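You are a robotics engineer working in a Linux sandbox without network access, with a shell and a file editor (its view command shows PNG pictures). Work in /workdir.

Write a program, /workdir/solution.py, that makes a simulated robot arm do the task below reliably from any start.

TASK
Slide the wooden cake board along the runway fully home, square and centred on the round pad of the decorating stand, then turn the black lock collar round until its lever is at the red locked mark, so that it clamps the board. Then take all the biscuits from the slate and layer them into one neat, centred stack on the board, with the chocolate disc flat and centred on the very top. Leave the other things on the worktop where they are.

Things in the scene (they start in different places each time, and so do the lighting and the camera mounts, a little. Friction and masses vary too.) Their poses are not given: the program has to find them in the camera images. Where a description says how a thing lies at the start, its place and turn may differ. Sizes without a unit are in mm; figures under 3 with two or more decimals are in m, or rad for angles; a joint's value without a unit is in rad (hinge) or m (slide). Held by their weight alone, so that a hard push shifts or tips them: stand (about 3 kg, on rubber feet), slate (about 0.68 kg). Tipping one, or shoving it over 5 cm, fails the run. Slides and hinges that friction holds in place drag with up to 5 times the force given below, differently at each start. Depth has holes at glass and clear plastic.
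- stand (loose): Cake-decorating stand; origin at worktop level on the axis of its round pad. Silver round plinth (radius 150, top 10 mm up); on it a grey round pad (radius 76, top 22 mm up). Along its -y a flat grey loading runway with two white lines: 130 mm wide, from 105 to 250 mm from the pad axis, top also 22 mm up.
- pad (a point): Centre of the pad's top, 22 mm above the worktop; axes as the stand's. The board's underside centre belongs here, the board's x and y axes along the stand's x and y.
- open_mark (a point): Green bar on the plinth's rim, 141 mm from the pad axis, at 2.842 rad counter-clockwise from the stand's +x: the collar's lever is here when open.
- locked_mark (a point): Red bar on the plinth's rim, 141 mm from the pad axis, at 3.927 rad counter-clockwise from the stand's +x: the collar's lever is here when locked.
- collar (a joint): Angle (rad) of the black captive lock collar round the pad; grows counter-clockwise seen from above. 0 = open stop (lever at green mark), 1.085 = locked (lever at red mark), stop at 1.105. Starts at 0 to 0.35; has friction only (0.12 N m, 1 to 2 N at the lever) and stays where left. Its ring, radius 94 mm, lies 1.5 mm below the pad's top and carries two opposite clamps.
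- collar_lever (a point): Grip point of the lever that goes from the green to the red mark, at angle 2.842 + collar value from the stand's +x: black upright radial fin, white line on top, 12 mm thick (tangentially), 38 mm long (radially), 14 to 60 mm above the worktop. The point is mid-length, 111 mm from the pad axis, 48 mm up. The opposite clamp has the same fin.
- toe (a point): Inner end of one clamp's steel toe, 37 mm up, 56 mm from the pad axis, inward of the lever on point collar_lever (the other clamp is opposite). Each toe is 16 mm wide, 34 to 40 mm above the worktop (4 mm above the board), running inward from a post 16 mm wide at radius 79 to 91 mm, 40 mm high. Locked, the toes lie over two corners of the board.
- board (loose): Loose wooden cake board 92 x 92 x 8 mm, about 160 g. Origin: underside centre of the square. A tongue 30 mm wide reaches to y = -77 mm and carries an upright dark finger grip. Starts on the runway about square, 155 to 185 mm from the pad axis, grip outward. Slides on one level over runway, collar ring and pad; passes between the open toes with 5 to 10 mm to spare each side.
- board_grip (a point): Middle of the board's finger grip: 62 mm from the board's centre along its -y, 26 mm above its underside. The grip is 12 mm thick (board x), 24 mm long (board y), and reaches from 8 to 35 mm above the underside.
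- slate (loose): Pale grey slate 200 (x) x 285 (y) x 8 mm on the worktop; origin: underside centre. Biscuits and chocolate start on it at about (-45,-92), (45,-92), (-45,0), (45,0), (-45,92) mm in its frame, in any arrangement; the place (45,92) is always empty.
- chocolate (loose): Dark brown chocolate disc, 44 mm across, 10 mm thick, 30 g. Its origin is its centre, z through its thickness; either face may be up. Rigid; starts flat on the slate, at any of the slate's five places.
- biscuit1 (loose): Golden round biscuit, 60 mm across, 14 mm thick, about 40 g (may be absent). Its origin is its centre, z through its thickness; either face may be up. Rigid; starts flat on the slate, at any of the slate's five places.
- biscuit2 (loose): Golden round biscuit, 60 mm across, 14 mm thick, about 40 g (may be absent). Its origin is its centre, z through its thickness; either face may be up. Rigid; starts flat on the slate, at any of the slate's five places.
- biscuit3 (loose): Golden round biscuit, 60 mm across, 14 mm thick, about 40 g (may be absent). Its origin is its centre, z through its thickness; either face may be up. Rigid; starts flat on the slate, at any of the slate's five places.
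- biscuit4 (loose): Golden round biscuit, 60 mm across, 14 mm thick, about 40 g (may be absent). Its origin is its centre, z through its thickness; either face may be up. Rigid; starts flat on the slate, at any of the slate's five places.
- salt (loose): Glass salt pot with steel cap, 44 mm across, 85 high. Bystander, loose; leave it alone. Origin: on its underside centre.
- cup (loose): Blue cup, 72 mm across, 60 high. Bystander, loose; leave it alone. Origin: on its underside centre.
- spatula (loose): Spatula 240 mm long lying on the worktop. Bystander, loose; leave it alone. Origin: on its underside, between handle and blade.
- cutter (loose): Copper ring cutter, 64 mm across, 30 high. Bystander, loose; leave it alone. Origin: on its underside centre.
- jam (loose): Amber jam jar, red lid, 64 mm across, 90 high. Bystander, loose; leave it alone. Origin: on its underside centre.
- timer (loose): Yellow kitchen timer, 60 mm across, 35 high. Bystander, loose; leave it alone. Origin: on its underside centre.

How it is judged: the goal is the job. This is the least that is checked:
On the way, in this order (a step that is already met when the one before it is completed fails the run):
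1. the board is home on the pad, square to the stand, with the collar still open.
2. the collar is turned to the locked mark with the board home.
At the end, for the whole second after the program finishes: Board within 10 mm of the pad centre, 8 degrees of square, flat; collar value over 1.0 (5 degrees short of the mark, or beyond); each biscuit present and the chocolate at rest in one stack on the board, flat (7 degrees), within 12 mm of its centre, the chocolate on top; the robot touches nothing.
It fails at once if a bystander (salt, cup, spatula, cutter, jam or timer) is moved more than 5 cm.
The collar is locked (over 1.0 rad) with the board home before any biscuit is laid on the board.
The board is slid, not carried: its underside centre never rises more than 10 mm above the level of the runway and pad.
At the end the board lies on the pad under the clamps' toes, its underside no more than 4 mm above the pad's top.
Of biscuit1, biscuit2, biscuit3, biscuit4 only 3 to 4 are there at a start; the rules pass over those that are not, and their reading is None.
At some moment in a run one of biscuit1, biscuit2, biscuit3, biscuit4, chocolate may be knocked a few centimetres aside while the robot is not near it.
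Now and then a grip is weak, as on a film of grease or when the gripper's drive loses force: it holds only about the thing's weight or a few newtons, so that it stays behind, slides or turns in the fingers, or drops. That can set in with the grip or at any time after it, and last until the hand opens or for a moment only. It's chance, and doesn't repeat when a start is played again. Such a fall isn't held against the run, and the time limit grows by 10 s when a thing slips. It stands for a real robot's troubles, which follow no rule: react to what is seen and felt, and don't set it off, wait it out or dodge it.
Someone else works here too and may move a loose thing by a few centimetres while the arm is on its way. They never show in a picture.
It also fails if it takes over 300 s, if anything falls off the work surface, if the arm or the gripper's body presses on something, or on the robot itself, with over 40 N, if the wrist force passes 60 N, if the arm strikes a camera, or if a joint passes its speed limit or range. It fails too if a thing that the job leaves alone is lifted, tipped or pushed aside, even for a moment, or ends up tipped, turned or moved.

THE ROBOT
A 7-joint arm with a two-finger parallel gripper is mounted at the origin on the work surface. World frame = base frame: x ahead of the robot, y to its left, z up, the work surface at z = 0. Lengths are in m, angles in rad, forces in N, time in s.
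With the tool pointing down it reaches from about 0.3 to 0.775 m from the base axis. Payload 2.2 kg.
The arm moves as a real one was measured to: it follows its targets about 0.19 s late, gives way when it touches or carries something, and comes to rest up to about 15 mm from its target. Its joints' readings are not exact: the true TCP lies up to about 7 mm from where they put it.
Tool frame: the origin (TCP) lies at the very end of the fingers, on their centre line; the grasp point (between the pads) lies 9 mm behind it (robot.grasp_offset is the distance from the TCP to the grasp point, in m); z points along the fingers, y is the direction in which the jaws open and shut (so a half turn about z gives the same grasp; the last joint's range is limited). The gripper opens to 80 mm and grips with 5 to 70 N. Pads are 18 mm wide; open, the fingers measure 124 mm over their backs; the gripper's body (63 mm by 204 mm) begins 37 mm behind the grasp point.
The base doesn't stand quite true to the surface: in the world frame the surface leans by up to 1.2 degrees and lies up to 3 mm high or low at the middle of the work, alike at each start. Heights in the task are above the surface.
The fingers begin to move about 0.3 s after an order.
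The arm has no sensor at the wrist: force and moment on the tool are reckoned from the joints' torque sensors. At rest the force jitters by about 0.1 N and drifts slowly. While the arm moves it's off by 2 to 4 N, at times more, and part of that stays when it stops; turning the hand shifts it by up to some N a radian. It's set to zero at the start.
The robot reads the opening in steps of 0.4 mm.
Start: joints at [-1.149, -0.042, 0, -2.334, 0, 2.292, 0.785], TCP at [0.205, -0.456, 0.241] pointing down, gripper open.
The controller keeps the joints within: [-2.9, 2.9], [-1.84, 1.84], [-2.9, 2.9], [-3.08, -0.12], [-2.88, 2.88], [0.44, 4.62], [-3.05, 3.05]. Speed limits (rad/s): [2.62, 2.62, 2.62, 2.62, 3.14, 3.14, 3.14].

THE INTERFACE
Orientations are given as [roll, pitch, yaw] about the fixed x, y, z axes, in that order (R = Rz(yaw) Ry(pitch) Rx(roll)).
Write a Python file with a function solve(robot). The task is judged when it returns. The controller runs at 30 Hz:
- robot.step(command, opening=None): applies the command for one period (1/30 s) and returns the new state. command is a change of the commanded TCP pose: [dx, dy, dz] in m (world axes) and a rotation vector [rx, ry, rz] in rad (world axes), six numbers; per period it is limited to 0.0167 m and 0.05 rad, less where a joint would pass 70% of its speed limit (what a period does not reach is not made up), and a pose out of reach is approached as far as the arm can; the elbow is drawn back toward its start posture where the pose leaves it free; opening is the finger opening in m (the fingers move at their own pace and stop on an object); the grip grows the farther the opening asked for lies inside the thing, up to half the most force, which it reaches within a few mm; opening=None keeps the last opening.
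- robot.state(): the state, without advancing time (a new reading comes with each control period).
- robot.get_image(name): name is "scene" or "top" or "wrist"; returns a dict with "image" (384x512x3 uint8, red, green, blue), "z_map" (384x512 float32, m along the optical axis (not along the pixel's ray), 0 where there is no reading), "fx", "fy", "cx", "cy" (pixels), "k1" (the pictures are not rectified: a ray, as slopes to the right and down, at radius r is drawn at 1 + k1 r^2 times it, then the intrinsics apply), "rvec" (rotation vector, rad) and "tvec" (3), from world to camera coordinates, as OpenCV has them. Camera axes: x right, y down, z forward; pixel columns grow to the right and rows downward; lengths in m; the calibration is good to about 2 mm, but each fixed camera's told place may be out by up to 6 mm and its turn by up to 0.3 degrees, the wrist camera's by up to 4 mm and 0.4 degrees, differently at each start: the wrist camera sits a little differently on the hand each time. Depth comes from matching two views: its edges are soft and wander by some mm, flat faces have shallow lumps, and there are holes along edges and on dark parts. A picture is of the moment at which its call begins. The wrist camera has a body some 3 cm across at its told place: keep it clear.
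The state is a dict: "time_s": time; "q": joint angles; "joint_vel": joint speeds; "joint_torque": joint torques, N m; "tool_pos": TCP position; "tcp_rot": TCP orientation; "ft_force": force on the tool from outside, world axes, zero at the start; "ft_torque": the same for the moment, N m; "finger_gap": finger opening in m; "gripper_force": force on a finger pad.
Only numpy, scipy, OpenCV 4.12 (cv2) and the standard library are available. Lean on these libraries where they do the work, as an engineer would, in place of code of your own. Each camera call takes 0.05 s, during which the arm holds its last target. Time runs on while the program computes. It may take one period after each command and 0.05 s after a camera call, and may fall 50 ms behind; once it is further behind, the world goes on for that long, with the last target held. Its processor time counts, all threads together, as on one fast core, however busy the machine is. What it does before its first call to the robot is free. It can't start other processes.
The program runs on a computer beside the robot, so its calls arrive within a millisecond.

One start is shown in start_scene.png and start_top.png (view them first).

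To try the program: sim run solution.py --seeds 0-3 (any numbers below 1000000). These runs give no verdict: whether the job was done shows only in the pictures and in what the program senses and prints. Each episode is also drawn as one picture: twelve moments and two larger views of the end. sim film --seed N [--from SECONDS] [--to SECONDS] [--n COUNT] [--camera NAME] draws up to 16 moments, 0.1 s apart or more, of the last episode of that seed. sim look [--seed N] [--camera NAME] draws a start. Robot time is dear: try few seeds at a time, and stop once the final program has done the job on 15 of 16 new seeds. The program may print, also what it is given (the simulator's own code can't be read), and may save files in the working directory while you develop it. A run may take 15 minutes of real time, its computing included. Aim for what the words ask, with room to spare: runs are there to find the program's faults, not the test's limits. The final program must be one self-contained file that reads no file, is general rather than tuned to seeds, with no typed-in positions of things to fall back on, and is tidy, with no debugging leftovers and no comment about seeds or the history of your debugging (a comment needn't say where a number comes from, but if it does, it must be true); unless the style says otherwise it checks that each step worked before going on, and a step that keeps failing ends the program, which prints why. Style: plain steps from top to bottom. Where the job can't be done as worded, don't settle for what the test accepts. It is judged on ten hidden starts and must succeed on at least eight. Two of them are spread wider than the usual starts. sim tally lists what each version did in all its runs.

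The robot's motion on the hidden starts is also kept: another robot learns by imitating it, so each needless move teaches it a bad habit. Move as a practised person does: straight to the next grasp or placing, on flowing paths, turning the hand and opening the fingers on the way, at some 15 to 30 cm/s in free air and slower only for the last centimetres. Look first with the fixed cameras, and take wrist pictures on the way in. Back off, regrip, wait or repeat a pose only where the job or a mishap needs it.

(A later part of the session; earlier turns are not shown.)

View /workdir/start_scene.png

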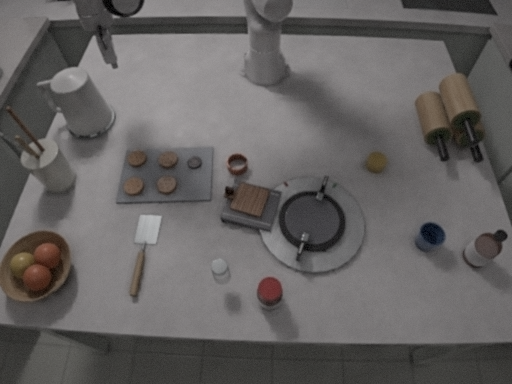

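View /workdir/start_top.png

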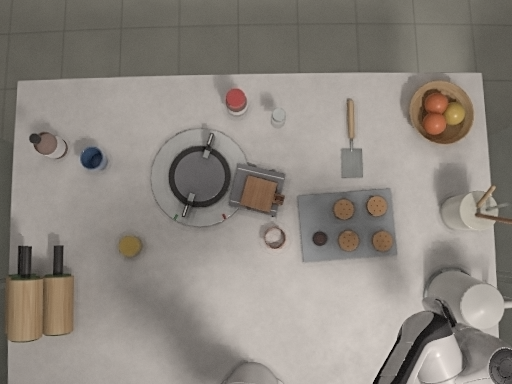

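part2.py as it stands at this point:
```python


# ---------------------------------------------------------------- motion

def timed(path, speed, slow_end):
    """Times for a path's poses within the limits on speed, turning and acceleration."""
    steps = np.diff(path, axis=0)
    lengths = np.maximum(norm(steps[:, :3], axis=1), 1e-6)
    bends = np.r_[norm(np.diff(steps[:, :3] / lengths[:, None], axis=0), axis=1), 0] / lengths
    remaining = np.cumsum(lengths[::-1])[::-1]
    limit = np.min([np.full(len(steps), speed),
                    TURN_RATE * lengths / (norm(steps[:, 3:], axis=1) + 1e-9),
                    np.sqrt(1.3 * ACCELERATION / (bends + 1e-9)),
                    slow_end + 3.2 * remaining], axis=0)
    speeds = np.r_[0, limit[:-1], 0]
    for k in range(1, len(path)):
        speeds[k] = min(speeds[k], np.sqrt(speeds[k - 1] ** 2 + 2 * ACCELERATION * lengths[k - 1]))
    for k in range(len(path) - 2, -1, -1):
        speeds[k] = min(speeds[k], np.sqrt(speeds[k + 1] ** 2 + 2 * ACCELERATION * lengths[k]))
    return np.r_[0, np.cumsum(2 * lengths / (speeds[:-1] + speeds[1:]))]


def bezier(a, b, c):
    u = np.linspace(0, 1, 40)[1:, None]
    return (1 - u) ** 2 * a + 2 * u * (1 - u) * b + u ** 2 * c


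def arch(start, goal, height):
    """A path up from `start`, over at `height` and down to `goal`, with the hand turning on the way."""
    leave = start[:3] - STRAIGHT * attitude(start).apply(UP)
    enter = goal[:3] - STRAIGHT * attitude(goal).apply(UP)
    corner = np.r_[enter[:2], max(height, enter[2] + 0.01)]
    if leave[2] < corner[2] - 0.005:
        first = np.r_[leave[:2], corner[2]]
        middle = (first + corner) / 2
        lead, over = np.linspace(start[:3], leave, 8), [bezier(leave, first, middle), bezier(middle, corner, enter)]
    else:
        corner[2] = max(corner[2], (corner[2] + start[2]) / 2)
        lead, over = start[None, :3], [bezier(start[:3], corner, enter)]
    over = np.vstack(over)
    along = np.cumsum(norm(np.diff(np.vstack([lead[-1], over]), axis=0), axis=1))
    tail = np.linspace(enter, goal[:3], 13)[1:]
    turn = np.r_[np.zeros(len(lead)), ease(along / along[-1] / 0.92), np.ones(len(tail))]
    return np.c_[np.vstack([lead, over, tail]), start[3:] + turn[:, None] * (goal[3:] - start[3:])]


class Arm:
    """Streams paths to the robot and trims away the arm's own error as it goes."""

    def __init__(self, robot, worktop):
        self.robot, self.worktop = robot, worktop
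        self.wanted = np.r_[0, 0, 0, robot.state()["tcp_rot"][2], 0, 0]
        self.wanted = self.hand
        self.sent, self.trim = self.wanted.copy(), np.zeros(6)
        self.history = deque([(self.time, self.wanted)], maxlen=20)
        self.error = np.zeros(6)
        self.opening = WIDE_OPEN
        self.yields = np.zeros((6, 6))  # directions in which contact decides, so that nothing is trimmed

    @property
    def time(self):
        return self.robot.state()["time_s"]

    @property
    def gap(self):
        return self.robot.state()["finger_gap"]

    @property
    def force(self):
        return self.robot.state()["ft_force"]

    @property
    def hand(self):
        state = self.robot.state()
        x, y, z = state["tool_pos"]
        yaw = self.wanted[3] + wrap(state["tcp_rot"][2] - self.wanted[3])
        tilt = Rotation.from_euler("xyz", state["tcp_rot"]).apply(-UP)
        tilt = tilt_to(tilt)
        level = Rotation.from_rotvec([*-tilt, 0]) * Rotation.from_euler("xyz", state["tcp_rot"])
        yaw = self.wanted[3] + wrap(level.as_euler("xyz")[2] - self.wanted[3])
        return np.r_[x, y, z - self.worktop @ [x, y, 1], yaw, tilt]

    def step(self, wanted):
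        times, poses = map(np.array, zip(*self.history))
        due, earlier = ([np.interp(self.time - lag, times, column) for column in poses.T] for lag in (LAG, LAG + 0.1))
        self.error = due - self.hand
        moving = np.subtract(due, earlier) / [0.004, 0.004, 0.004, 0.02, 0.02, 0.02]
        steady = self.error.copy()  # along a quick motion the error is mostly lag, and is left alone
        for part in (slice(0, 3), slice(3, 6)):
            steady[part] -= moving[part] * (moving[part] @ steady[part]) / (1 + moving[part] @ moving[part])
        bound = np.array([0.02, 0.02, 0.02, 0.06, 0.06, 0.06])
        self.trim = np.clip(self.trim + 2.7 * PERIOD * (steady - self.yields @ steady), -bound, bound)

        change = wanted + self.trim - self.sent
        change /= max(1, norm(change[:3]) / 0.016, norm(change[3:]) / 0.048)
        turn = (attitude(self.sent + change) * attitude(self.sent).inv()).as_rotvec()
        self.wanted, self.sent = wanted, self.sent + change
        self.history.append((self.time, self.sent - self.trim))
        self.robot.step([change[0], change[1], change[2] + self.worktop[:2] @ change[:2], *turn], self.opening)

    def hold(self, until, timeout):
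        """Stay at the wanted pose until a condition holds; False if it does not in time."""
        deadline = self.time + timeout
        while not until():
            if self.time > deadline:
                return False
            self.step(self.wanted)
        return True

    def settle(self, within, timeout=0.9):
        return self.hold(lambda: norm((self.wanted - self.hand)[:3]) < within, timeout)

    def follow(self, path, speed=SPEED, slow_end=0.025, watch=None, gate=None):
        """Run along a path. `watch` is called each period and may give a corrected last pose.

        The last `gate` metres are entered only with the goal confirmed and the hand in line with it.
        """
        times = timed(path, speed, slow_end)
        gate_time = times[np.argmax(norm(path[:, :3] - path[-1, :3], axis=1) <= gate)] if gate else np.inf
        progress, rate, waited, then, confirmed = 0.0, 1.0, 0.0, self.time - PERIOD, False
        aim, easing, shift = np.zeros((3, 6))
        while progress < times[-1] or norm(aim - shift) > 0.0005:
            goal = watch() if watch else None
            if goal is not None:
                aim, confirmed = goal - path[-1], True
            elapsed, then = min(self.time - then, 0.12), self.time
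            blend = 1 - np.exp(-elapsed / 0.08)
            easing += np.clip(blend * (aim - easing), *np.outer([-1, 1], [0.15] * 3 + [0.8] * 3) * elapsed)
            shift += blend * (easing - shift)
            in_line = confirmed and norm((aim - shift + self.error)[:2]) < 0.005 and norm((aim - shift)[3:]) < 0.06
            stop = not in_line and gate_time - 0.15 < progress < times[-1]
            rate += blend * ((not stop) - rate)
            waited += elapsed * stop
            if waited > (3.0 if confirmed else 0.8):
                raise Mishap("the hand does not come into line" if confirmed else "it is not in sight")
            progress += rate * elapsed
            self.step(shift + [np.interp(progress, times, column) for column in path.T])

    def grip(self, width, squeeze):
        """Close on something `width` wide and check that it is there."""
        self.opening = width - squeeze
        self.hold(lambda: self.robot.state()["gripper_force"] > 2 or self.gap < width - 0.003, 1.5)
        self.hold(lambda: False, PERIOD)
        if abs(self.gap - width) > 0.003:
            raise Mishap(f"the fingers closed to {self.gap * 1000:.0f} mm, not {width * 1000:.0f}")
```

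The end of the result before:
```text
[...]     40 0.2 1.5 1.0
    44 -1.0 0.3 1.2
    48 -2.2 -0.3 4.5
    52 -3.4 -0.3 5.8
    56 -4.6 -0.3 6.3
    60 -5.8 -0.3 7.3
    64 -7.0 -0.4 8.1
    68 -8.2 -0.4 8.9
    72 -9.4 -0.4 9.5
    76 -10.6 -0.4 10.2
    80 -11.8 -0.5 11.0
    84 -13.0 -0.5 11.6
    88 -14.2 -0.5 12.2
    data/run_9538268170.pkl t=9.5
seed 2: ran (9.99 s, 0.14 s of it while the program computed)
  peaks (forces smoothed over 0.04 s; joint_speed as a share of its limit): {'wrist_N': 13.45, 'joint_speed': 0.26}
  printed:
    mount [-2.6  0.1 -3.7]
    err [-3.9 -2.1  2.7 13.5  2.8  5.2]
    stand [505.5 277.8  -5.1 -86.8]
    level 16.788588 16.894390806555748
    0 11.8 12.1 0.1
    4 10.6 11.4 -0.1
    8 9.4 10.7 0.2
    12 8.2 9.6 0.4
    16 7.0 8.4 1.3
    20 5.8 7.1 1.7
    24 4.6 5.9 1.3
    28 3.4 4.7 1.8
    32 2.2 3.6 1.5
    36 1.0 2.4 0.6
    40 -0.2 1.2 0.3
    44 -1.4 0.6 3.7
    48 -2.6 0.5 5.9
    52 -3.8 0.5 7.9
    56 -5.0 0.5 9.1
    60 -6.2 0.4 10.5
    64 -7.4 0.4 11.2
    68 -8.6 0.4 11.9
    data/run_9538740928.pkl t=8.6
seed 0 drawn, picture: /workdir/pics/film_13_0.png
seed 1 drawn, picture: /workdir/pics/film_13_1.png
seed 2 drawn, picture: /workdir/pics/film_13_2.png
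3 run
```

```bash
cd /workdir; cat > tr.py <<'E'
import pickle,sys,numpy as np
np.set_printoptions(precision=1,suppress=True,linewidth=200)
log,pics=pickle.load(open(sys.argv[1],'rb'));a,b,n=float(sys.argv[2]),float(sys.argv[3]),int(sys.argv[4])
cmd=pics[0][1]['tool_pos']+np.cumsum([l[0][:3] for l in log],0)
for i,(c,o,s) in enumerate(log):
    if a<=s['time_s']<=b and i%n==0 and i:
        p=log[i-1][2];v=np.linalg.norm(s['tool_pos']-p['tool_pos'])/(s['time_s']-p['time_s']);e=s['tcp_rot']
        print('%.2f'%s['time_s'],'cmd',cmd[i]*1e3,'pos',s['tool_pos']*1e3,'v %3.0f'%(v*1e3),np.degrees([e[0]%(2*np.pi)-np.pi,e[1],e[2]]),'F',s['ft_force'],'op %.0f gap %.1f gf %.1f'%(o*1e3,s['finger_gap']*1e3,s['gripper_force']))
E
python3 tr.py data/run_9538272314.pkl 0 7 3
```

```text
0.36 cmd [ 213.2 -443.   239.4] pos [ 204.6 -455.6  240.2] v   7 [ -0.    0.1 -65.8] F [-0.3 -0.6  0.2] op 30 gap 80.4 gf 0.0
0.46 cmd [ 219.9 -433.2  238.8] pos [ 206.7 -452.9  238.5] v  56 [ -0.    0.3 -65.5] F [-3.1 -2.  -0. ] op 30 gap 80.4 gf 0.0
0.56 cmd [ 226.5 -423.2  238.8] pos [ 212.4 -446.6  235.7] v 104 [ -0.    0.7 -65.2] F [-2.1 -1.1 -0.2] op 30 gap 79.2 gf 0.0
0.66 cmd [ 240.7 -401.6  238.3] pos [ 220.3 -437.5  233.5] v 132 [ -0.1   1.1 -64.8] F [-2.1 -1.2  0.1] op 30 gap 71.3 gf 0.0
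0.76 cmd [ 255.3 -378.7  238.1] pos [ 230.6 -424.4  232.3] v 190 [ -0.2   1.4 -64. ] F [-2.8 -2.3 -1. ] op 30 gap 61.4 gf 0.0
0.86 cmd [ 270.1 -354.8  237.6] pos [ 244.6 -405.9  232. ] v 252 [ -0.4   1.4 -62.6] F [-1.7 -2.8 -0.6] op 30 gap 51.5 gf 0.0
0.96 cmd [ 284.7 -330.8  236.6] pos [ 261.2 -382.9  232.3] v 295 [ -0.5   1.1 -60.5] F [-1.6 -0.5 -1.1] op 30 gap 41.6 gf 0.0
1.06 cmd [ 299.2 -306.8  234.9] pos [ 277.9 -357.5  232.6] v 305 [ -0.5   0.8 -57.7] F [-2.2 -1.  -0. ] op 30 gap 32.5 gf 0.0
1.16 cmd [ 313.9 -283.   232.5] pos [ 293.2 -331.8  232.3] v 297 [ -0.5   0.5 -54.6] F [-2.8 -1.2  0.6] op 30 gap 30.1 gf 0.0
1.26 cmd [ 329.  -259.6  229.5] pos [ 307.3 -306.3  231.3] v 290 [ -0.5   0.1 -51.3] F [-2.5 -0.7  0.4] op 30 gap 30.1 gf 0.0
1.36 cmd [ 344.7 -236.7  226.2] pos [ 321.3 -281.3  229.4] v 286 [ -0.6  -0.1 -47.5] F [-3.9 -0.1 -0.3] op 30 gap 30.1 gf 0.0
1.46 cmd [ 360.9 -214.1  222.7] pos [ 335.4 -257.   226.7] v 280 [ -0.6  -0.3 -43.1] F [-3.4 -1.4 -0.4] op 30 gap 30.1 gf 0.0
1.56 cmd [ 377.5 -191.7  219.2] pos [ 349.8 -233.6  223.8] v 275 [ -0.6  -0.4 -38.3] F [-5.3 -0.9 -0.8] op 30 gap 30.1 gf 0.0
1.66 cmd [ 394.3 -169.6  215.6] pos [ 363.9 -210.5  221.9] v 270 [ -0.7  -0.6 -33.3] F [-6.1 -0.3 -1.4] op 30 gap 30.1 gf 0.0
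1.76 cmd [ 411.5 -147.7  211.6] pos [ 377.9 -187.7  220.1] v 267 [ -0.7  -0.8 -28. ] F [-5.8 -1.3 -0.9] op 30 gap 30.1 gf 0.0
1.86 cmd [ 428.9 -126.1  207.3] pos [ 391.2 -164.9  216.8] v 267 [ -0.8  -0.9 -22.6] F [-6.7 -1.6 -0.3] op 30 gap 30.1 gf 0.0
1.96 cmd [ 446.7 -104.7  203. ] pos [ 405.8 -142.5  213.3] v 271 [ -0.7  -0.9 -17.2] F [-7.5 -2.  -0.5] op 30 gap 30.1 gf 0.0
2.06 cmd [464.5 -83.4 198.6] pos [ 421.8 -120.5  209.8] v 276 [ -0.4  -0.9 -11.9] F [-8.7 -3.1 -1.1] op 30 gap 30.1 gf 0.0
2.16 cmd [482.1 -61.8 194. ] pos [438.7 -98.8 206.2] v 277 [ 0.1 -0.8 -6.7] F [-7.7 -3.  -0.8] op 30 gap 30.1 gf 0.0
2.26 cmd [499.1 -40.  189.2] pos [455.8 -77.8 202.3] v 272 [ 0.3 -0.7 -1.5] F [-9.3 -3.7 -0.4] op 30 gap 30.1 gf 0.0
2.36 cmd [515.6 -17.9 184.2] pos [472.8 -57.1 198. ] v 273 [ 0.4 -0.5  3.5] F [-9.8 -4.  -0.8] op 30 gap 30.1 gf 0.0
2.46 cmd [531.6   4.5 178.9] pos [489.7 -36.  193.2] v 276 [ 0.3 -0.4  8.2] F [-9.1 -4.8 -0.5] op 30 gap 30.1 gf 0.0
2.56 cmd [547.1  27.2 173.3] pos [506.3 -14.4 188.1] v 278 [ 0.2 -0.3 12.7] F [-9.1 -5.3 -0.2] op 30 gap 30.1 gf 0.0
2.66 cmd [562.2  49.9 167.4] pos [522.5   7.8 182.6] v 280 [ 0.1 -0.4 16.7] F [-10.4  -5.7  -0.1] op 30 gap 30.1 gf 0.0
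2.76 cmd [577.1  72.7 160.7] pos [538.3  30.3 176.8] v 283 [ 0.1 -0.6 20.3] F [-8.9 -6.1 -0.6] op 30 gap 30.1 gf 0.0
2.86 cmd [591.8  95.2 153.1] pos [553.9  53.6 170.7] v 289 [ 0.1 -0.9 23.7] F [-10.6  -6.1  -0.1] op 30 gap 30.1 gf 0.0
2.96 cmd [606.4 117.3 144.1] pos [568.9  77.3 164. ] v 287 [ 0.2 -1.2 26.6] F [-10.   -7.1  -0.2] op 30 gap 30.1 gf 0.0
3.06 cmd [620.6 138.5 132.8] pos [583.1 100.  156.6] v 273 [ 0.4 -1.2 28.8] F [-8.6 -7.  -0.4] op 30 gap 30.1 gf 0.0
3.16 cmd [633.3 156.9 118.4] pos [597.  121.2 147.8] v 268 [ 0.6 -1.  30.1] F [-9.7 -7.3  0.1] op 30 gap 30.1 gf 0.0
3.26 cmd [640.9 167.8 102.9] pos [610.6 141.1 136.8] v 264 [ 0.6 -0.7 30.6] F [-9.6 -6.3  0.5] op 30 gap 30.1 gf 0.0
3.36 cmd [643.2 171.   89.1] pos [622.1 158.1 122.3] v 243 [ 0.7 -0.4 30.8] F [-10.4  -7.4   0.8] op 30 gap 30.1 gf 0.0
3.46 cmd [643.7 171.3  79.6] pos [629.4 168.7 104.9] v 203 [ 0.7  0.1 30.8] F [-9.5 -4.5  1.7] op 30 gap 30.1 gf 0.0
3.56 cmd [644.3 172.   72.9] pos [632.3 172.2  88.3] v 157 [ 0.7  0.9 30.7] F [-9.1 -6.8  0.1] op 30 gap 30.1 gf 0.0
3.66 cmd [644.7 172.7  67.9] pos [633.7 171.5  76.3] v 104 [ 0.5  1.6 30.5] F [-9.1 -6.4  0.2] op 30 gap 30.1 gf 0.0
3.76 cmd [644.8 173.8  65.4] pos [635.4 170.   69.4] v  59 [ 0.3  1.8 30.3] F [-9.6 -6.   0.5] op 30 gap 30.1 gf 0.0
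3.86 cmd [644.3 175.2  64.9] pos [637.2 169.5  65.9] v  30 [-0.1  1.6 30.3] F [-10.3  -7.1   1.3] op 30 gap 30.1 gf 0.0
3.96 cmd [643.4 176.7  65.5] pos [638.7 170.2  64.8] v  20 [-0.4  1.2 30.3] F [-10.8  -6.6   0.8] op 30 gap 30.1 gf 0.0
4.06 cmd [642.1 177.8  66.1] pos [640.1 171.9  65. ] v  24 [-0.8  0.8 30.4] F [-10.4  -5.8   0. ] op 30 gap 30.1 gf 0.0
4.16 cmd [640.5 178.5  66.7] pos [641.  174.   65.2] v  23 [-0.8  0.4 30.3] F [-9.7 -6.8 -0.1] op 30 gap 30.1 gf 0.0
4.26 cmd [638.6 178.5  67.3] pos [641.3 175.9  65.1] v  18 [-0.7  0.2 30.2] F [-8.3 -8.1 -0.5] op 30 gap 30.1 gf 0.0
4.36 cmd [636.8 178.2  67.9] pos [641.  177.1  64.5] v  14 [-0.6 -0.  29.9] F [-9.8 -7.8 -1.7] op 30 gap 30.1 gf 0.0
4.46 cmd [635.1 177.5  68.8] pos [640.2 177.6  63.3] v  15 [-0.4 -0.1 29.6] F [-8.6 -7.5  0.1] op 30 gap 30.1 gf 0.0
4.56 cmd [633.6 176.8  69.9] pos [639.2 177.5  62.2] v  14 [-0.2 -0.1 29.3] F [-8.6 -6.7  0.3] op 30 gap 30.1 gf 0.0
4.66 cmd [632.4 176.1  71.4] pos [638.2 177.   61.8] v  13 [-0.1 -0.1 29.3] F [-9.3 -6.5 -0.1] op 30 gap 30.1 gf 0.0
4.76 cmd [631.4 175.7  72.8] pos [637.1 176.3  62.6] v  17 [ 0.  -0.1 29.4] F [-8.1 -6.3 -1.4] op 30 gap 30.1 gf 0.0
4.91 cmd [630.9 175.5  70.2] pos [635.8 175.3  65.1] v  19 [ 0.  -0.1 29.6] F [-8.7 -6.  -1.7] op 20 gap 30.1 gf 0.0
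5.01 cmd [630.6 175.4  62.8] pos [635. 175.  66.] v   9 [ 0.  -0.1 29.8] F [-9.2 -6.  -1.8] op 20 gap 30.1 gf 0.0
5.11 cmd [630.5 175.4  56.7] pos [633.8 174.5  64.4] v  32 [-0.  -0.1 29.9] F [-9.1 -6.1 -0.1] op 20 gap 30.1 gf 0.0
5.21 cmd [630.8 175.6  52.1] pos [631.5 173.7  61.1] v  42 [-0.1  0.  30. ] F [-9.4 -6.5  1. ] op 20 gap 23.8 gf 0.0
5.31 cmd [631.8 176.   49.2] pos [629.8 173.3  57.4] v  41 [-0.1  0.1 30.1] F [-7.8 -5.9 -0.3] op 20 gap 20.6 gf 0.0
5.41 cmd [633.1 176.4  48. ] pos [629.1 173.3  53.6] v  37 [-0.1  0.1 30.1] F [-8.7 -6.4  1.2] op 20 gap 20.2 gf 0.0
5.51 cmd [634.6 176.9  46.4] pos [628.6 173.3  50.5] v  28 [-0.1  0.1 30.2] F [-8.8 -6.7  0. ] op 20 gap 20.2 gf 0.0
5.61 cmd [636.1 177.3  44.8] pos [628.4 173.3  48.5] v  17 [-0.   0.1 30.2] F [-9.5 -6.   0.9] op 20 gap 20.2 gf 0.0
5.71 cmd [637.7 177.8  43.5] pos [628.4 173.3  47.2] v  11 [-0.   0.1 30.2] F [-8.8 -7.1  0.4] op 20 gap 20.2 gf 0.0
5.81 cmd [639.3 178.2  42.6] pos [629.2 173.4  46.3] v  13 [ 0.   0.1 30.2] F [-9.8 -5.5  0.2] op 20 gap 20.2 gf 0.0
5.91 cmd [640.6 178.6  41.9] pos [630.5 173.8  45.5] v  17 [ 0.   0.  30.1] F [-9.7 -6.8  0.7] op 20 gap 20.2 gf 0.0
6.01 cmd [641.5 178.9  41.4] pos [632.  174.2  44.7] v  18 [ 0.  -0.1 30.1] F [-10.   -6.   -0.1] op 20 gap 20.2 gf 0.0
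6.11 cmd [642.  179.   41.2] pos [633.4 174.6  43.9] v  16 [ 0.  -0.1 30.1] F [-10.4  -5.7  -0.5] op 20 gap 20.2 gf 0.0
6.26 cmd [642.1 179.1  40.5] pos [634.9 175.2  42.9] v  10 [-0.  -0.2 30.1] F [-9.8 -6.9 -0.6] op 20 gap 20.2 gf 0.0
6.36 cmd [642.1 179.1  39.6] pos [635.3 175.4  42.4] v   6 [-0.  -0.2 30.1] F [-9.7 -6.4  0. ] op 20 gap 20.2 gf 0.0
6.46 cmd [642.1 179.1  38.7] pos [635.5 175.4  41.9] v   6 [-0.  -0.2 30.1] F [-9.9 -6.4  0.5] op 20 gap 20.2 gf 0.0
6.56 cmd [642.1 179.1  37.8] pos [635.4 175.4  41.2] v   8 [ 0.  -0.1 30.1] F [-10.1  -6.6   0.4] op 20 gap 20.2 gf 0.0
6.66 cmd [642.1 179.1  36.9] pos [635.3 175.3  40.4] v   9 [ 0.  -0.1 30.1] F [-9.7 -5.7  0.9] op 20 gap 20.2 gf 0.0
6.76 cmd [642.1 179.1  36. ] pos [635.1 175.3  39.5] v   9 [ 0.  -0.  30.1] F [-10.2  -5.6   0.5] op 20 gap 20.2 gf 0.0
6.86 cmd [642.1 179.1  35.1] pos [635.1 175.3  38.6] v   9 [ 0.1  0.  30.1] F [-10.2  -5.5   0.1] op 20 gap 20.2 gf 0.0
6.96 cmd [642.1 179.1  34.2] pos [635.1 175.3  37.7] v   9 [ 0.1  0.  30.1] F [-10.2  -6.    0.9] op 20 gap 20.2 gf 0.0
```

```bash
cd /workdir; python3 - <<'E'
s=open('part2.py').read()
s=s.replace("2.7 * PERIOD *","KI * PERIOD *")
s=s.replace("""        change = wanted + self.trim - self.sent
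""","""        lean = self.trim + KP * (self.error - self.yields @ self.error)
        change = wanted + lean - self.sent
""").replace("self.sent - self.trim))","self.sent - lean))")
open('part2.py','w').write(s)
E
cat part1.py part2.py - dev.py > probe4.py <<'E'
KP=1;KI=1
def solve(robot):
    global KP,KI
    np.set_printoptions(precision=1,suppress=True,linewidth=200)
    top=robot.get_image('top');w=fit_worktop(View(top,np.zeros(3)))
    arm=Arm(robot,w)
    A=np.array([.62,.2,.09,.8,0,0]);B=np.array([.45,-.25,.07,.6,0,0])
    arm.follow(arch(arm.wanted,B,.17))
    for KP,KI in ((.8,1.5),(1.5,1.5),(1.5,4),(2.5,3),(2.5,7),(3.5,5)):
        for g in(A,B):
            t=arm.time;arm.follow(arch(arm.wanted,g,.17));T=arm.time-t;E=[]
            for i in range(36):
                arm.step(arm.wanted);E.append((arm.wanted-arm.hand)*1e3)
            E=np.array(E);print(KP,KI,'T%.1f'%T,'xy',norm(E[::4,:2],axis=1),'z',E[::4,2],'rot',norm(E[::8,3:],axis=1))
E
sim run probe4.py --seeds 3
```

```text
seed 3: ran (51.77 s)
  peaks (forces smoothed over 0.04 s; joint_speed as a share of its limit): {'wrist_N': 6.26, 'joint_speed': 0.34}; upsets: ['chocolate knocked at 36.8 s']
  printed:
    0.8 1.5 T2.8 xy [5.3 2.9 1.5 2.  3.4 2.9 2.  1.9 2.3] z [-1.4 -0.9  0.2  1.2  1.5  1.6  1.9  2.1  2.4] rot [12.8 13.  12.8  8.4  6.9]
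    0.8 1.5 T2.8 xy [4.7 2.5 3.2 2.7 3.5 2.  1.5 1.5 1.7] z [-2.7 -2.  -0.9 -0.  -0.1 -0.4 -0.5 -0.4 -0.4] rot [5.7 7.2 8.  6.9 9.1]
    1.5 1.5 T2.8 xy [21.8  8.1 17.4  4.9 20.5  9.4 17.6  8.1 19.7] z [-3.9 -2.   2.6  3.1  2.1  1.8  2.1  2.5  2.5] rot [20.2 21.1 21.3 18.7 21.6]
    1.5 1.5 T2.8 xy [19.6  4.2 18.2  5.7 19.6  3.  17.6  4.1 18.1] z [-0.4 -2.5 -2.1  0.1  0.5 -0.3 -0.4  0.5  0.7] rot [17.5 15.8 15.7 15.5 14.7]
    1.5 4 T2.8 xy [26.4 19.3 23.2 23.1 25.1 33.6 14.3 27.3 15.9] z [-4.6 -2.   4.4  5.   1.1 -0.2  0.2  1.7  2. ] rot [26.3 24.3 28.9 24.5 26.2]
    1.5 4 T2.8 xy [7.4 7.6 8.5 5.  8.  5.6 8.1 4.  8. ] z [-4.3 -0.9  3.6  3.5  2.   1.2  1.2  0.9  0.9] rot [ 4.7 10.6  9.3  9.8 11. ]
    2.5 3 T2.8 xy [288.7 272.5 274.3 289.9 270.  277.6 286.5 266.5 281.2] z [-74.8 -76.2 -81.9 -75.2 -79.5 -82.3 -74.4 -79.6 -79.2] rot [123.4 155.7 139.4 119.2 142.3]
    2.5 3 T2.8 xy [215.  196.3 206.5 212.8 194.2 208.9 208.8 194.3 212.8] z [-103.   -97.5  -95.1 -101.5  -94.8  -96.5 -102.6  -95.7  -99.6] rot [46.6 87.5 84.  43.6 64.9]
    2.5 7 T2.8 xy [289.7 269.8 278.9 286.1 266.3 281.9 283.3 267.4 287. ] z [-73.6 -79.2 -81.9 -75.2 -81.5 -79.9 -73.5 -80.5 -77.2] rot [121.2 154.5 145.7 114.9 137.1]
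    2.5 7 T2.8 xy [212.9 195.  210.3 207.5 193.6 212.3 204.3 197.2 215.9] z [-102.7  -94.9  -96.6 -101.4  -94.4  -99.5 -102.2  -94.9 -100.7] rot [47.1 78.  86.5 47.7 59.8]
    3.5 5 T2.8 xy [286.4 267.7 284.3 280.9 266.5 286.4 277.2 269.9 289.6] z [-73.6 -81.8 -79.8 -75.5 -82.9 -76.9 -74.6 -81.4 -74.6] rot [119.2 144.  152.3 119.2 126.2]
    3.5 5 T2.8 xy [204.8 197.1 215.8 202.  199.6 214.7 196.8 201.9 213.7] z [-102.5  -94.5 -100.4  -99.2  -93.  -100.9  -98.1  -95.2 -103.4] rot [47.8 61.3 96.4 67.2 44.9]
    data/run_9654322646.pkl t=50.4
seed 3 drawn, picture: /workdir/pics/film_14_3.png
1 run
```

```bash
cd /workdir; which gcc cc; cat > ident.py <<'E'
import pickle,numpy as np,glob
from scipy.spatial.transform import Rotation as Ro
np.set_printoptions(precision=3,suppress=True,linewidth=200)
a=[0,0,0,.0825,-.0825,0,.088];d=[.333,0,.316,0,.384,0,0];al=np.array([0,-1,1,1,-1,1,1])*np.pi/2
ms=[4.97,.647,3.229,3.588,1.226,1.667,1.5]
cs=np.array([[.004,.002,-.048],[-.003,-.029,.003],[.028,.039,-.067],[-.053,.104,.027],[-.012,.041,-.038],[.06,-.014,-.011],[.005,-.002,.105]])
Is=[.02,.02,.03,.025,.03,.004,.008]
def kin(q):
    T=np.eye(4);Ts=[]
    for i in range(7):
        c,s,ca,sa=np.cos(q[i]),np.sin(q[i]),np.cos(al[i]),np.sin(al[i])
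        T=T@np.array([[c,-s,0,a[i]],[s*ca,c*ca,-sa,-sa*d[i]],[s*sa,c*sa,ca,ca*d[i]],[0,0,0,1]]);Ts.append(T)
    Ts=np.array(Ts);p=T[:3,3]+T[:3,2]*.2192;R=T[:3,:3]@np.array([[.70710678,.70710678,0],[-.70710678,.70710678,0],[0,0,1]])
    Z=Ts[:,:3,2];O=Ts[:,:3,3];J=np.vstack([np.cross(Z,p-O).T,Z.T]);M=np.zeros((7,7))
    for i in range(7):
        Jv=np.cross(Z[:i+1],O[i]+Ts[i,:3,:3]@cs[i]-O[:i+1]);M[:i+1,:i+1]+=ms[i]*Jv@Jv.T+Is[i]*.5*Z[:i+1]@Z[:i+1].T
    return p,R,J,M
def load(f,tmax):
    log,pics=pickle.load(open(f,'rb'));s0=pics[0][1];p=s0['tool_pos'].copy();R=Ro.from_euler('xyz',s0['tcp_rot']);rows=[]
    for c,o,s in log:
        if s['time_s']>tmax:break
        p=p+c[:3];R=Ro.from_rotvec(c[3:])*R
        rows.append((s['time_s'],p,R,s))
    return rows
if __name__=='__main__':
  D=[]
  for f,tm in(('data/run_9654322646.pkl',26),('data/run_9538272314.pkl',7),('data/run_9538268170.pkl',7),('data/run_9538740928.pkl',7)):
    r=load(f,tm);t=np.array([x[0] for x in r]);q=np.array([x[3]['q'] for x in r]);v=np.array([x[3]['joint_vel'] for x in r]);acc=np.gradient(v,t,axis=0)
    for i in range(3,len(r)-1):
        p,R,J,M=kin(q[i]);e=[np.r_[r[i-k][1]-r[i][3]['tool_pos'],(r[i-k][2]*Ro.from_euler('xyz',r[i][3]['tcp_rot']).inv()).as_rotvec()] for k in range(3)]
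        D.append((J,M,v[i],acc[i],e,r[i][3]['joint_torque']))
  print(p-r[i][3]['tool_pos'])
  W=np.array([1,1,1,.2,.2,.2])
  for k in range(3):
   for name in('joint','hybrid'):
    A=[];b=[]
    for J,M,v,ac,e,tau in D:
        if name=='joint':C=J;X=np.c_[C*v,C*np.tanh(v/.01),C*(M@ac),C*ac,C]
        else:
            K=J.T@np.diag([400,400,400,15,15,15])@J+np.diag([40,30,50,25,35,25,10]);C=J@np.linalg.inv(K)
            X=np.c_[C*v,C*np.tanh(v/.01),C@(M@ac),C*ac,C,(C@J.T)*(J@v)]
        A.append(X*W[:,None]);b.append(e[k]*W)
    A=np.vstack(A);b=np.concatenate(b);x=np.linalg.lstsq(A,b,rcond=None)[0];print(k,name,(A@x-b).reshape(-1,6).std(0)*1e3);print(x[:7],x[7:14]*(1e3 if name=='joint' else 1),x[14:],sep='\n')
E
python3 ident.py
```

```text
[ 0. -0.  0.]
0 joint [5.945 7.291 5.869 2.356 2.433 2.803]
[0.167 0.218 0.121 0.215 0.145 0.282 0.165]
[ 0.573  3.289  6.657  5.581 15.429  7.05  16.632]
[ 0.007 -0.001 -0.007 -0.001 -0.02  -0.072 -0.974  0.007  0.023  0.028  0.019  0.014  0.015  0.009  0.01  -0.007 -0.007 -0.006  0.004  0.004 -0.005]
0 hybrid [4.222 7.419 4.064 2.536 2.272 1.866]
[13.953  8.615  1.993  7.403  4.139  3.669  1.739]
[0.301 1.359 1.813 0.952 0.698 0.887 0.301]
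[  2.263  -3.464  -0.679   2.871   0.624   0.514   0.148   0.246   0.543  -0.631   0.475  -0.092   0.338   0.182  -0.055  44.216  47.459  37.637 -10.512  -4.167   2.912]
1 joint [4.541 3.867 4.273 2.003 2.051 1.771]
[0.139 0.196 0.108 0.195 0.136 0.254 0.145]
[ 1.294  3.563  4.236  5.026 14.174  7.867 15.286]
[ 0.004 -0.    -0.003 -0.001 -0.013 -0.061 -0.819  0.009  0.018  0.018  0.015  0.008  0.011  0.007  0.008 -0.006 -0.006 -0.005  0.003  0.003 -0.004]
1 hybrid [2.861 3.782 2.545 1.442 1.702 1.112]
[9.453 7.445 2.801 6.35  4.093 3.659 1.498]
[0.499 1.244 1.125 0.937 0.804 0.785 0.308]
[ 1.809 -1.88  -0.475  1.427  0.399  0.19   0.081  0.159  0.496 -0.708  0.186  0.073  0.242  0.198 -0.042 42.493 44.277 36.085 -2.329 -0.656  2.43 ]
2 joint [3.775 1.999 3.272 1.788 1.825 1.212]
[0.108 0.172 0.092 0.171 0.119 0.222 0.121]
[ 1.824  3.787  2.534  4.711 13.501  9.134 14.27 ]
[ 0.001  0.    -0.    -0.001 -0.008 -0.049 -0.616  0.01   0.013  0.009  0.01   0.002  0.006  0.004  0.006 -0.006 -0.005 -0.004  0.003  0.002 -0.003]
2 hybrid [2.343 1.915 1.694 1.358 1.46  0.844]
[5.366 6.343 3.442 5.295 3.766 3.323 1.238]
[0.646 1.136 0.646 0.944 0.906 0.717 0.31 ]
[ 1.268 -0.469 -0.193  0.033  0.164 -0.094 -0.006  0.076  0.488 -0.776 -0.038  0.224  0.179  0.21  -0.038 38.311 38.873 32.392  3.639  1.633  1.933]
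which: no gcc in (/usr/local/sbin:/usr/local/bin:/usr/sbin:/usr/bin:/sbin:/bin)
which: no cc in (/usr/local/sbin:/usr/local/bin:/usr/sbin:/usr/bin:/sbin:/bin)
```

```bash
cd /workdir; cat > fake.py <<'E'
from ident import *
Q0=np.array([-1.149,-.042,0,-2.334,0,2.292,.785])
P0=dict(delay=.045,fr=np.array([.6,1.2,.7,.95,.85,.75,.3]),arm=.12,dq=1.,dx=1.,off=np.array([0,0,0,0,0,0,0.]),ms=1.)
class Fake:
    def __init__(s,P=P0):
        s.P=P;s.q=Q0.copy();s.v=np.zeros(7);s.qt=Q0.copy();s.t=0.;s.p,s.R,_,_=kin(s.q);s.h=[(-1,s.qt.copy())];s.f=np.zeros(7);s.ext=np.zeros(6);s.upd();s.log=[]
    def upd(s):
        p,R,s.J,s.M=kin(s.q);s.st=dict(time_s=s.t,q=s.q.copy(),tool_pos=p,tcp_rot=Ro.from_matrix(R).as_euler('xyz'),finger_gap=.08,ft_force=np.zeros(3),gripper_force=0)
    def state(s):return s.st
    def run(s,T):
        P=s.P;J=s.J;K=J.T@np.diag([400,400,400,15,15,15])@J+np.diag([40,30,50,25,35,25,10]);D=P['dx']*J.T@np.diag([37,37,37,2,2,2])@J+P['dq']*np.diag([4,6,5,5,3,2,1])
        n=round(T*240);h=T/n;Ai=np.linalg.inv(s.M*P['ms']+P['arm']*np.eye(7)+h*D);dg=np.diag(Ai)*h
        for i in range(n):
            while len(s.h)>1 and s.h[1][0]<=s.t-P['delay']:s.h.pop(0)
            qt=s.h[0][1]
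            if len(s.h)>1:qt=qt+(s.h[1][1]-qt)*np.clip((s.t+h-P['delay']-s.h[1][0])/h,0,1)
            vf=s.v+h*Ai@(K@(qt-s.q)-D@s.v+P['off']+J.T@s.ext)
            for k in range(12):s.f=np.clip(s.f-.55*(vf+h*Ai@s.f)/dg,-P['fr'],P['fr'])
            s.v=vf+h*Ai@s.f;s.q=s.q+h*s.v;s.t+=h
        s.upd();s.log.append(s.st)
    def step(s,c,op=None):
        s.p=s.p+c[:3];s.R=Ro.from_rotvec(c[3:]).as_matrix()@s.R
        for k in range(2):
            p,R,J,_=kin(s.qt);Ji=np.linalg.pinv(J);s.qt=s.qt+Ji@np.r_[s.p-p,Ro.from_matrix(s.R@R.T).as_rotvec()]+(k==0)*(np.eye(7)-Ji@J)@(Q0-s.qt)*.05
        s.h.append((s.t,s.qt.copy()));s.run(1/30);return s.st
    def get_image(s,n):s.run(.05)
if __name__=='__main__':
    from scipy.optimize import least_squares
    from multiprocessing import Pool
    L=[(pickle.load(open(f,'rb'))[0],tm) for f,tm in(('data/run_9654322646.pkl',17),('data/run_9538272314.pkl',7))]
    def mk(x):return dict(delay=x[0]*.05,fr=x[1:8],arm=x[8]*.1,dq=x[9],dx=x[10],ms=x[11],off=x[12:19]-1)
    def res(x):
        E=[]
        for log,tm in L:
            r=Fake(mk(x));r.t=log[0][2]['time_s']-1/30
            for c,o,s in log:
                if s['time_s']>tm:break
                if s['time_s']-r.t>.045:r.run(s['time_s']-r.t-1/30)
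                st=r.step(c);E.append(np.r_[st['tool_pos']-s['tool_pos'],.15*(Ro.from_euler('xyz',st['tcp_rot'])*Ro.from_euler('xyz',s['tcp_rot']).inv()).as_rotvec()]*1e3)
        return np.ravel(E)
    x=np.r_[.9,P0['fr'],1.2,1,1,1,np.ones(7)];print(res(x).reshape(-1,6).std(0))
    with Pool(4) as pool:
        def jac(x):
            R=pool.map(res,[x]+[x+.03*e for e in np.eye(len(x))]);return (np.array(R[1:])-R[0]).T/.03
        o=least_squares(res,x,jac,bounds=(0.01,5),max_nfev=10,loss='soft_l1')
    print(o.fun.reshape(-1,6).std(0),mk(o.x));pickle.dump(mk(o.x),open('P.pkl','wb'))
E
time OPENBLAS_NUM_THREADS=1 python3 fake.py
```

```text
[4.263 8.038 3.226 1.7   1.092 2.506]
[1.228 1.25  1.198 1.004 0.814 0.79 ] {'delay': np.float64(0.09045257568948682), 'fr': array([0.706, 0.824, 0.201, 0.832, 1.322, 0.875, 0.326]), 'arm': np.float64(0.06786880446581946), 'dq': np.float64(1.087678383235696), 'dx': np.float64(0.9996369950648692), 'ms': np.float64(1.0372857000761477), 'off': array([ 0.263,  1.157, -0.99 , -0.821, -0.214, -0.183,  0.063])}

real	2m2.249s
user	4m45.687s
sys	0m0.439s
```

```bash
cd /workdir; cat > tune.py <<'E'
exec(open('part1.py').read());exec(open('part2.py').read())
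from fake import Fake,pickle
from multiprocessing import Pool
P=pickle.load(open('P.pkl','rb'))
class A2(Arm):
    def step(self,wanted):
        g=self.g
        times, poses = map(np.array, zip(*self.history))
        at=lambda lag:np.array([np.interp(self.time - lag, times, c) for c in poses.T])
        due=(at(g['lag']-g['w'])+at(g['lag'])+at(g['lag']+g['w']))/3
        e=due-self.hand;de=(e-self.error)/PERIOD;self.error=e
        moving=(at(g['lag'])-at(g['lag']+.1))/np.array([.004]*3+[.02]*3)*g['mv']
        steady=e.copy()
        for part in (slice(0, 3), slice(3, 6)):
            steady[part] -= moving[part] * (moving[part] @ steady[part]) / (1 + moving[part] @ moving[part])
        v=lambda a,b:np.array([g[a]]*3+[g[b]]*3)
        self.trim=self.trim*(1-g['leak']*PERIOD)+v('ki','kir')*PERIOD*steady
        sat=v('sat','satr')
        lean=self.trim+sat*np.tanh(v('kp','kpr')*e/sat)+v('kd','kdr')*de
        change = wanted + lean - self.sent
        change /= max(1, norm(change[:3]) / 0.016, norm(change[3:]) / 0.048)
        turn = (attitude(self.sent + change) * attitude(self.sent).inv()).as_rotvec()
        self.wanted, self.sent = wanted, self.sent + change
        self.history.append((self.time, self.sent - lean))
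        self.robot.step(np.r_[change[:3],turn]);self.E.append(wanted-self.hand)
G=[[.57,0,.04,1.5],[.47,.2,.04,.1],[.45,-.25,.01,.6],[.62,.2,.04,.8],[.6,-.4,.01,.9],[.5,.3,.08,.8],[.38,-.15,.01,.5]]
def ev(g,show=False):
    r=Fake(P);a=A2(r,np.zeros(3));a.g=g;c=[]
    for p in G:
        a.E=[];last=[0];p=np.r_[p,0,0]
        def watch():
            if apart(a.hand,p)<.12 and a.hand[2]-p[2]>.025 and a.time-last[0]>.3:r.get_image('');last[0]=a.time
            return p
        a.follow(arch(a.wanted,p,.135),watch=watch);n=len(a.E)
        for i in range(21):a.step(a.wanted)
        E=np.array(a.E)*1e3;xy=norm(E[:,:2],axis=1)
        c.append([np.mean(xy[n-5:n+4]**2),np.mean(xy[n+4:]**2),np.mean(E[n+6:,2]**2),np.mean(norm(E[n:,3:],axis=1)**2)])
        if show:print(xy[n-9::3].round(1),E[n::3,2].round(1),norm(E[n::7,3:],axis=1).round())
    c=np.mean(c,0)
    if show:print(np.sqrt(c))
    return c@[.4,1,1,.008]
g0=dict(lag=.19,w=.06,mv=1,ki=1.5,kir=1,leak=.3,kp=.9,kpr=.6,sat=.005,satr=.03,kd=.05,kdr=.02)
if __name__=='__main__':
    print(ev(g0,True));ks=list(g0);m=np.log([g0[k] for k in ks]);sd=np.full(len(m),.5);sd[0]=.12;rng=np.random.default_rng(0)
    with Pool(4) as pool:
        for it in range(14):
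            X=m+sd*rng.standard_normal((32,len(m)));f=np.array(pool.map(ev,[dict(zip(ks,np.exp(x))) for x in X]));b=X[f.argsort()[:8]]
            sd=.7*sd+.3*np.sqrt(((b-m)**2).mean(0));m=b.mean(0);print(it,f.min().round(2),dict(zip(ks,np.exp(m).round(3).tolist())),flush=True)
    ev(dict(zip(ks,np.exp(m))),True)
E
time OPENBLAS_NUM_THREADS=1 python3 tune.py
```

```text
[2.9 4.7 3.8 1.8 1.  0.9 0.8 1.1 1.4 0.9] [-1.6 -0.5  0.6  1.   0.7  0.4  0.4] [8. 8. 4.]
[5.9 8.1 7.9 5.2 3.3 2.6 2.1 2.7 2.2 1.6] [-2.9 -0.6 -0.3 -0.5 -0.3 -0.2 -0. ] [8. 5. 5.]
[4.4 3.6 2.9 1.6 1.3 2.  2.1 1.7 1.  0.3] [-4.1 -1.7  0.6  1.2  0.5  0.2  0.1] [10.  9.  6.]
[3.6 5.6 6.5 4.1 2.2 1.3 1.4 2.1 2.  1.4] [-1.7  0.3  0.7  0.6  0.7  0.6  0.6] [18. 12. 10.]
[4.  2.8 2.5 2.2 1.7 1.5 1.2 0.8 0.7 0.5] [-4.  -1.2  0.8  0.8  0.2  0.2  0.2] [18. 17. 15.]
[5.6 3.5 6.1 4.4 2.2 1.3 0.5 1.4 1.4 0.7] [-1.9  1.7  1.7  1.1  1.2  1.3  1.3] [11.  9.  9.]
[6.9 5.4 4.1 2.1 1.7 1.8 1.9 2.  1.7 1. ] [-3.5 -1.1  0.5  0.6  0.2  0.1 -0. ] [4. 3. 2.]
[4.082 1.537 0.696 9.655]
10.257731827317162
0 7.62 {'lag': 0.182, 'w': 0.069, 'mv': 0.752, 'ki': 1.821, 'kir': 0.838, 'leak': 0.378, 'kp': 1.146, 'kpr': 0.694, 'sat': 0.005, 'satr': 0.028, 'kd': 0.057, 'kdr': 0.025}
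/workdir/tune.py:15: RuntimeWarning: overflow encountered in multiply
  steady[part] -= moving[part] * (moving[part] @ steady[part]) / (1 + moving[part] @ moving[part])
/workdir/tune.py:21: RuntimeWarning: invalid value encountered in divide
  change /= max(1, norm(change[:3]) / 0.016, norm(change[3:]) / 0.048)
multiprocessing.pool.RemoteTraceback: 
"""
Traceback (most recent call last):
  File "/workdir/tune.py", line 35, in ev
    for i in range(21):a.step(a.wanted)
                       ~~~~~~^^^^^^^^^^
  File "/workdir/tune.py", line 25, in step
    self.robot.step(np.r_[change[:3],turn]);self.E.append(wanted-self.hand)
    ~~~~~~~~~~~~~~~^^^^^^^^^^^^^^^^^^^^^^^^
  File "/workdir/fake.py", line 24, in step
    p,R,J,_=kin(s.qt);Ji=np.linalg.pinv(J);s.qt=s.qt+Ji@np.r_[s.p-p,Ro.from_matrix(s.R@R.T).as_rotvec()]+(k==0)*(np.eye(7)-Ji@J)@(Q0-s.qt)*.05
                         ~~~~~~~~~~~~~~^^^
numpy.linalg.LinAlgError: SVD did not converge
"""

The above exception was the direct cause of the following exception:

Traceback (most recent call last):
  File "/workdir/tune.py", line 47, in <module>
    X=m+sd*rng.standard_normal((32,len(m)));f=np.array(pool.map(ev,[dict(zip(ks,np.exp(x))) for x in X]));b=X[f.argsort()[:8]]
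                                                       ~~~~~~~~^^^^^^^^^^^^^^^^^^^^^^^^^^^^^^^^^^^^^^^^^
numpy.linalg.LinAlgError: SVD did not converge

real	0m47.830s
user	2m4.950s
sys	0m0.283s
```

```bash
cd /workdir; sed -i 's/self.history.append((self.time, self.sent - lean))/self.history.append((self.time, wanted))/' tune.py; time OPENBLAS_NUM_THREADS=1 python3 tune.py
```

```text
[3.7 4.7 3.2 1.7 1.3 0.9 0.6 0.8 1.3 1.1] [-1.6 -0.6  0.6  1.1  0.7  0.3  0.4] [8. 8. 4.]
[5.8 7.8 8.  5.5 3.6 2.7 1.9 2.7 2.1 1.3] [-3.2 -0.1  0.1 -0.4 -0.2 -0.   0.1] [7. 5. 5.]
[4.4 3.4 2.7 1.6 1.3 1.9 2.  1.7 1.1 0.4] [-3.8 -1.6  0.4  1.   0.5  0.2  0.1] [11.  9.  7.]
[3.7 5.8 6.3 4.  2.1 1.1 1.4 2.2 2.  1.3] [-1.3  0.4  0.5  0.5  0.6  0.5  0.6] [18. 12. 10.]
[3.9 2.5 2.4 2.2 1.7 1.4 1.2 0.8 0.8 0.5] [-3.5 -1.1  0.5  0.6  0.1  0.1  0.1] [19. 18. 16.]
[5.2 3.8 5.9 3.9 2.1 1.2 0.7 1.5 1.3 0.5] [-1.7  1.7  1.6  1.   1.1  1.2  1.3] [11.  9.  9.]
[6.5 5.3 3.8 2.2 1.7 1.8 1.7 1.8 1.7 1.2] [-3.3 -0.9  0.4  0.5  0.2 -0.  -0.1] [5. 3. 2.]
[3.998 1.509 0.636 9.738]
9.833021863261363
0 8.32 {'lag': 0.179, 'w': 0.067, 'mv': 0.876, 'ki': 1.512, 'kir': 0.761, 'leak': 0.314, 'kp': 1.147, 'kpr': 0.6, 'sat': 0.005, 'satr': 0.03, 'kd': 0.056, 'kdr': 0.022}
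1 6.04 {'lag': 0.184, 'w': 0.094, 'mv': 0.724, 'ki': 1.532, 'kir': 0.781, 'leak': 0.263, 'kp': 1.282, 'kpr': 0.483, 'sat': 0.006, 'satr': 0.031, 'kd': 0.059, 'kdr': 0.027}
2 5.88 {'lag': 0.172, 'w': 0.113, 'mv': 0.621, 'ki': 1.576, 'kir': 0.679, 'leak': 0.335, 'kp': 1.237, 'kpr': 0.551, 'sat': 0.006, 'satr': 0.029, 'kd': 0.055, 'kdr': 0.024}
3 6.09 {'lag': 0.174, 'w': 0.114, 'mv': 0.335, 'ki': 1.641, 'kir': 0.811, 'leak': 0.304, 'kp': 1.205, 'kpr': 0.533, 'sat': 0.006, 'satr': 0.022, 'kd': 0.06, 'kdr': 0.028}
4 6.89 {'lag': 0.176, 'w': 0.115, 'mv': 0.393, 'ki': 1.994, 'kir': 0.737, 'leak': 0.32, 'kp': 0.937, 'kpr': 0.615, 'sat': 0.006, 'satr': 0.024, 'kd': 0.063, 'kdr': 0.027}
5 5.97 {'lag': 0.18, 'w': 0.129, 'mv': 0.334, 'ki': 1.92, 'kir': 0.707, 'leak': 0.392, 'kp': 0.902, 'kpr': 0.873, 'sat': 0.007, 'satr': 0.023, 'kd': 0.067, 'kdr': 0.036}
6 5.57 {'lag': 0.179, 'w': 0.116, 'mv': 0.283, 'ki': 1.541, 'kir': 0.851, 'leak': 0.412, 'kp': 0.99, 'kpr': 0.627, 'sat': 0.008, 'satr': 0.016, 'kd': 0.062, 'kdr': 0.038}
7 5.59 {'lag': 0.184, 'w': 0.125, 'mv': 0.351, 'ki': 1.873, 'kir': 0.565, 'leak': 0.48, 'kp': 1.014, 'kpr': 0.629, 'sat': 0.007, 'satr': 0.014, 'kd': 0.058, 'kdr': 0.046}
8 5.54 {'lag': 0.188, 'w': 0.127, 'mv': 0.282, 'ki': 2.17, 'kir': 0.591, 'leak': 0.482, 'kp': 1.033, 'kpr': 0.539, 'sat': 0.006, 'satr': 0.017, 'kd': 0.066, 'kdr': 0.047}
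9 4.95 {'lag': 0.182, 'w': 0.131, 'mv': 0.223, 'ki': 2.446, 'kir': 0.516, 'leak': 0.631, 'kp': 0.997, 'kpr': 0.528, 'sat': 0.007, 'satr': 0.018, 'kd': 0.068, 'kdr': 0.05}
10 5.22 {'lag': 0.196, 'w': 0.136, 'mv': 0.248, 'ki': 2.415, 'kir': 0.505, 'leak': 0.713, 'kp': 0.941, 'kpr': 0.615, 'sat': 0.006, 'satr': 0.022, 'kd': 0.066, 'kdr': 0.069}
11 4.3 {'lag': 0.199, 'w': 0.133, 'mv': 0.275, 'ki': 2.776, 'kir': 0.516, 'leak': 0.704, 'kp': 0.997, 'kpr': 0.617, 'sat': 0.007, 'satr': 0.022, 'kd': 0.07, 'kdr': 0.071}
12 4.5 {'lag': 0.205, 'w': 0.131, 'mv': 0.278, 'ki': 2.918, 'kir': 0.489, 'leak': 0.807, 'kp': 0.979, 'kpr': 0.707, 'sat': 0.006, 'satr': 0.024, 'kd': 0.071, 'kdr': 0.06}
13 4.33 {'lag': 0.202, 'w': 0.146, 'mv': 0.29, 'ki': 3.381, 'kir': 0.416, 'leak': 0.867, 'kp': 0.91, 'kpr': 0.637, 'sat': 0.005, 'satr': 0.027, 'kd': 0.071, 'kdr': 0.07}
[6.5 4.8 2.1 0.6 0.4 0.2 0.7 0.5 0.2 0.3] [-1.8 -0.4 -0.1 -0.1 -0.   0.2  0.3] [ 9. 10.  8.]
[6.6 5.8 3.9 1.8 1.7 1.2 1.5 0.9 0.6 0.6] [-3.3 -0.2  0.6  0.4  0.6  0.9  1. ] [11.  7.  8.]
[3.8 1.1 0.2 1.5 2.  1.  0.3 0.3 0.2 0.6] [-2.6  0.   0.3 -0.1  0.   0.3  0.3] [10. 10.  9.]
[5.2 6.4 3.8 1.  0.6 1.  1.6 1.  0.4 0.4] [-0.4  0.6  0.2  0.4  0.4  0.5  0.7] [14. 10. 10.]
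[4.1 1.  0.9 1.1 0.7 0.3 0.2 0.  0.1 0.1] [-1.9  0.3  0.  -0.1 -0.  -0.  -0. ] [17. 15. 15.]
[3.3 5.7 4.3 0.9 1.5 0.7 1.6 1.3 0.9 0.8] [-0.7  1.6  0.5  0.3  0.4  0.4  0.5] [12.  9.  9.]
[4.3 2.9 1.5 1.  0.7 1.2 1.3 0.9 0.2 0.2] [-1.8  0.5  0.8  0.6  0.4  0.2  0.2] [6. 7. 5.]
[ 2.38   0.816  0.431 10.143]

real	3m32.192s
user	12m33.039s
sys	0m0.260s
```

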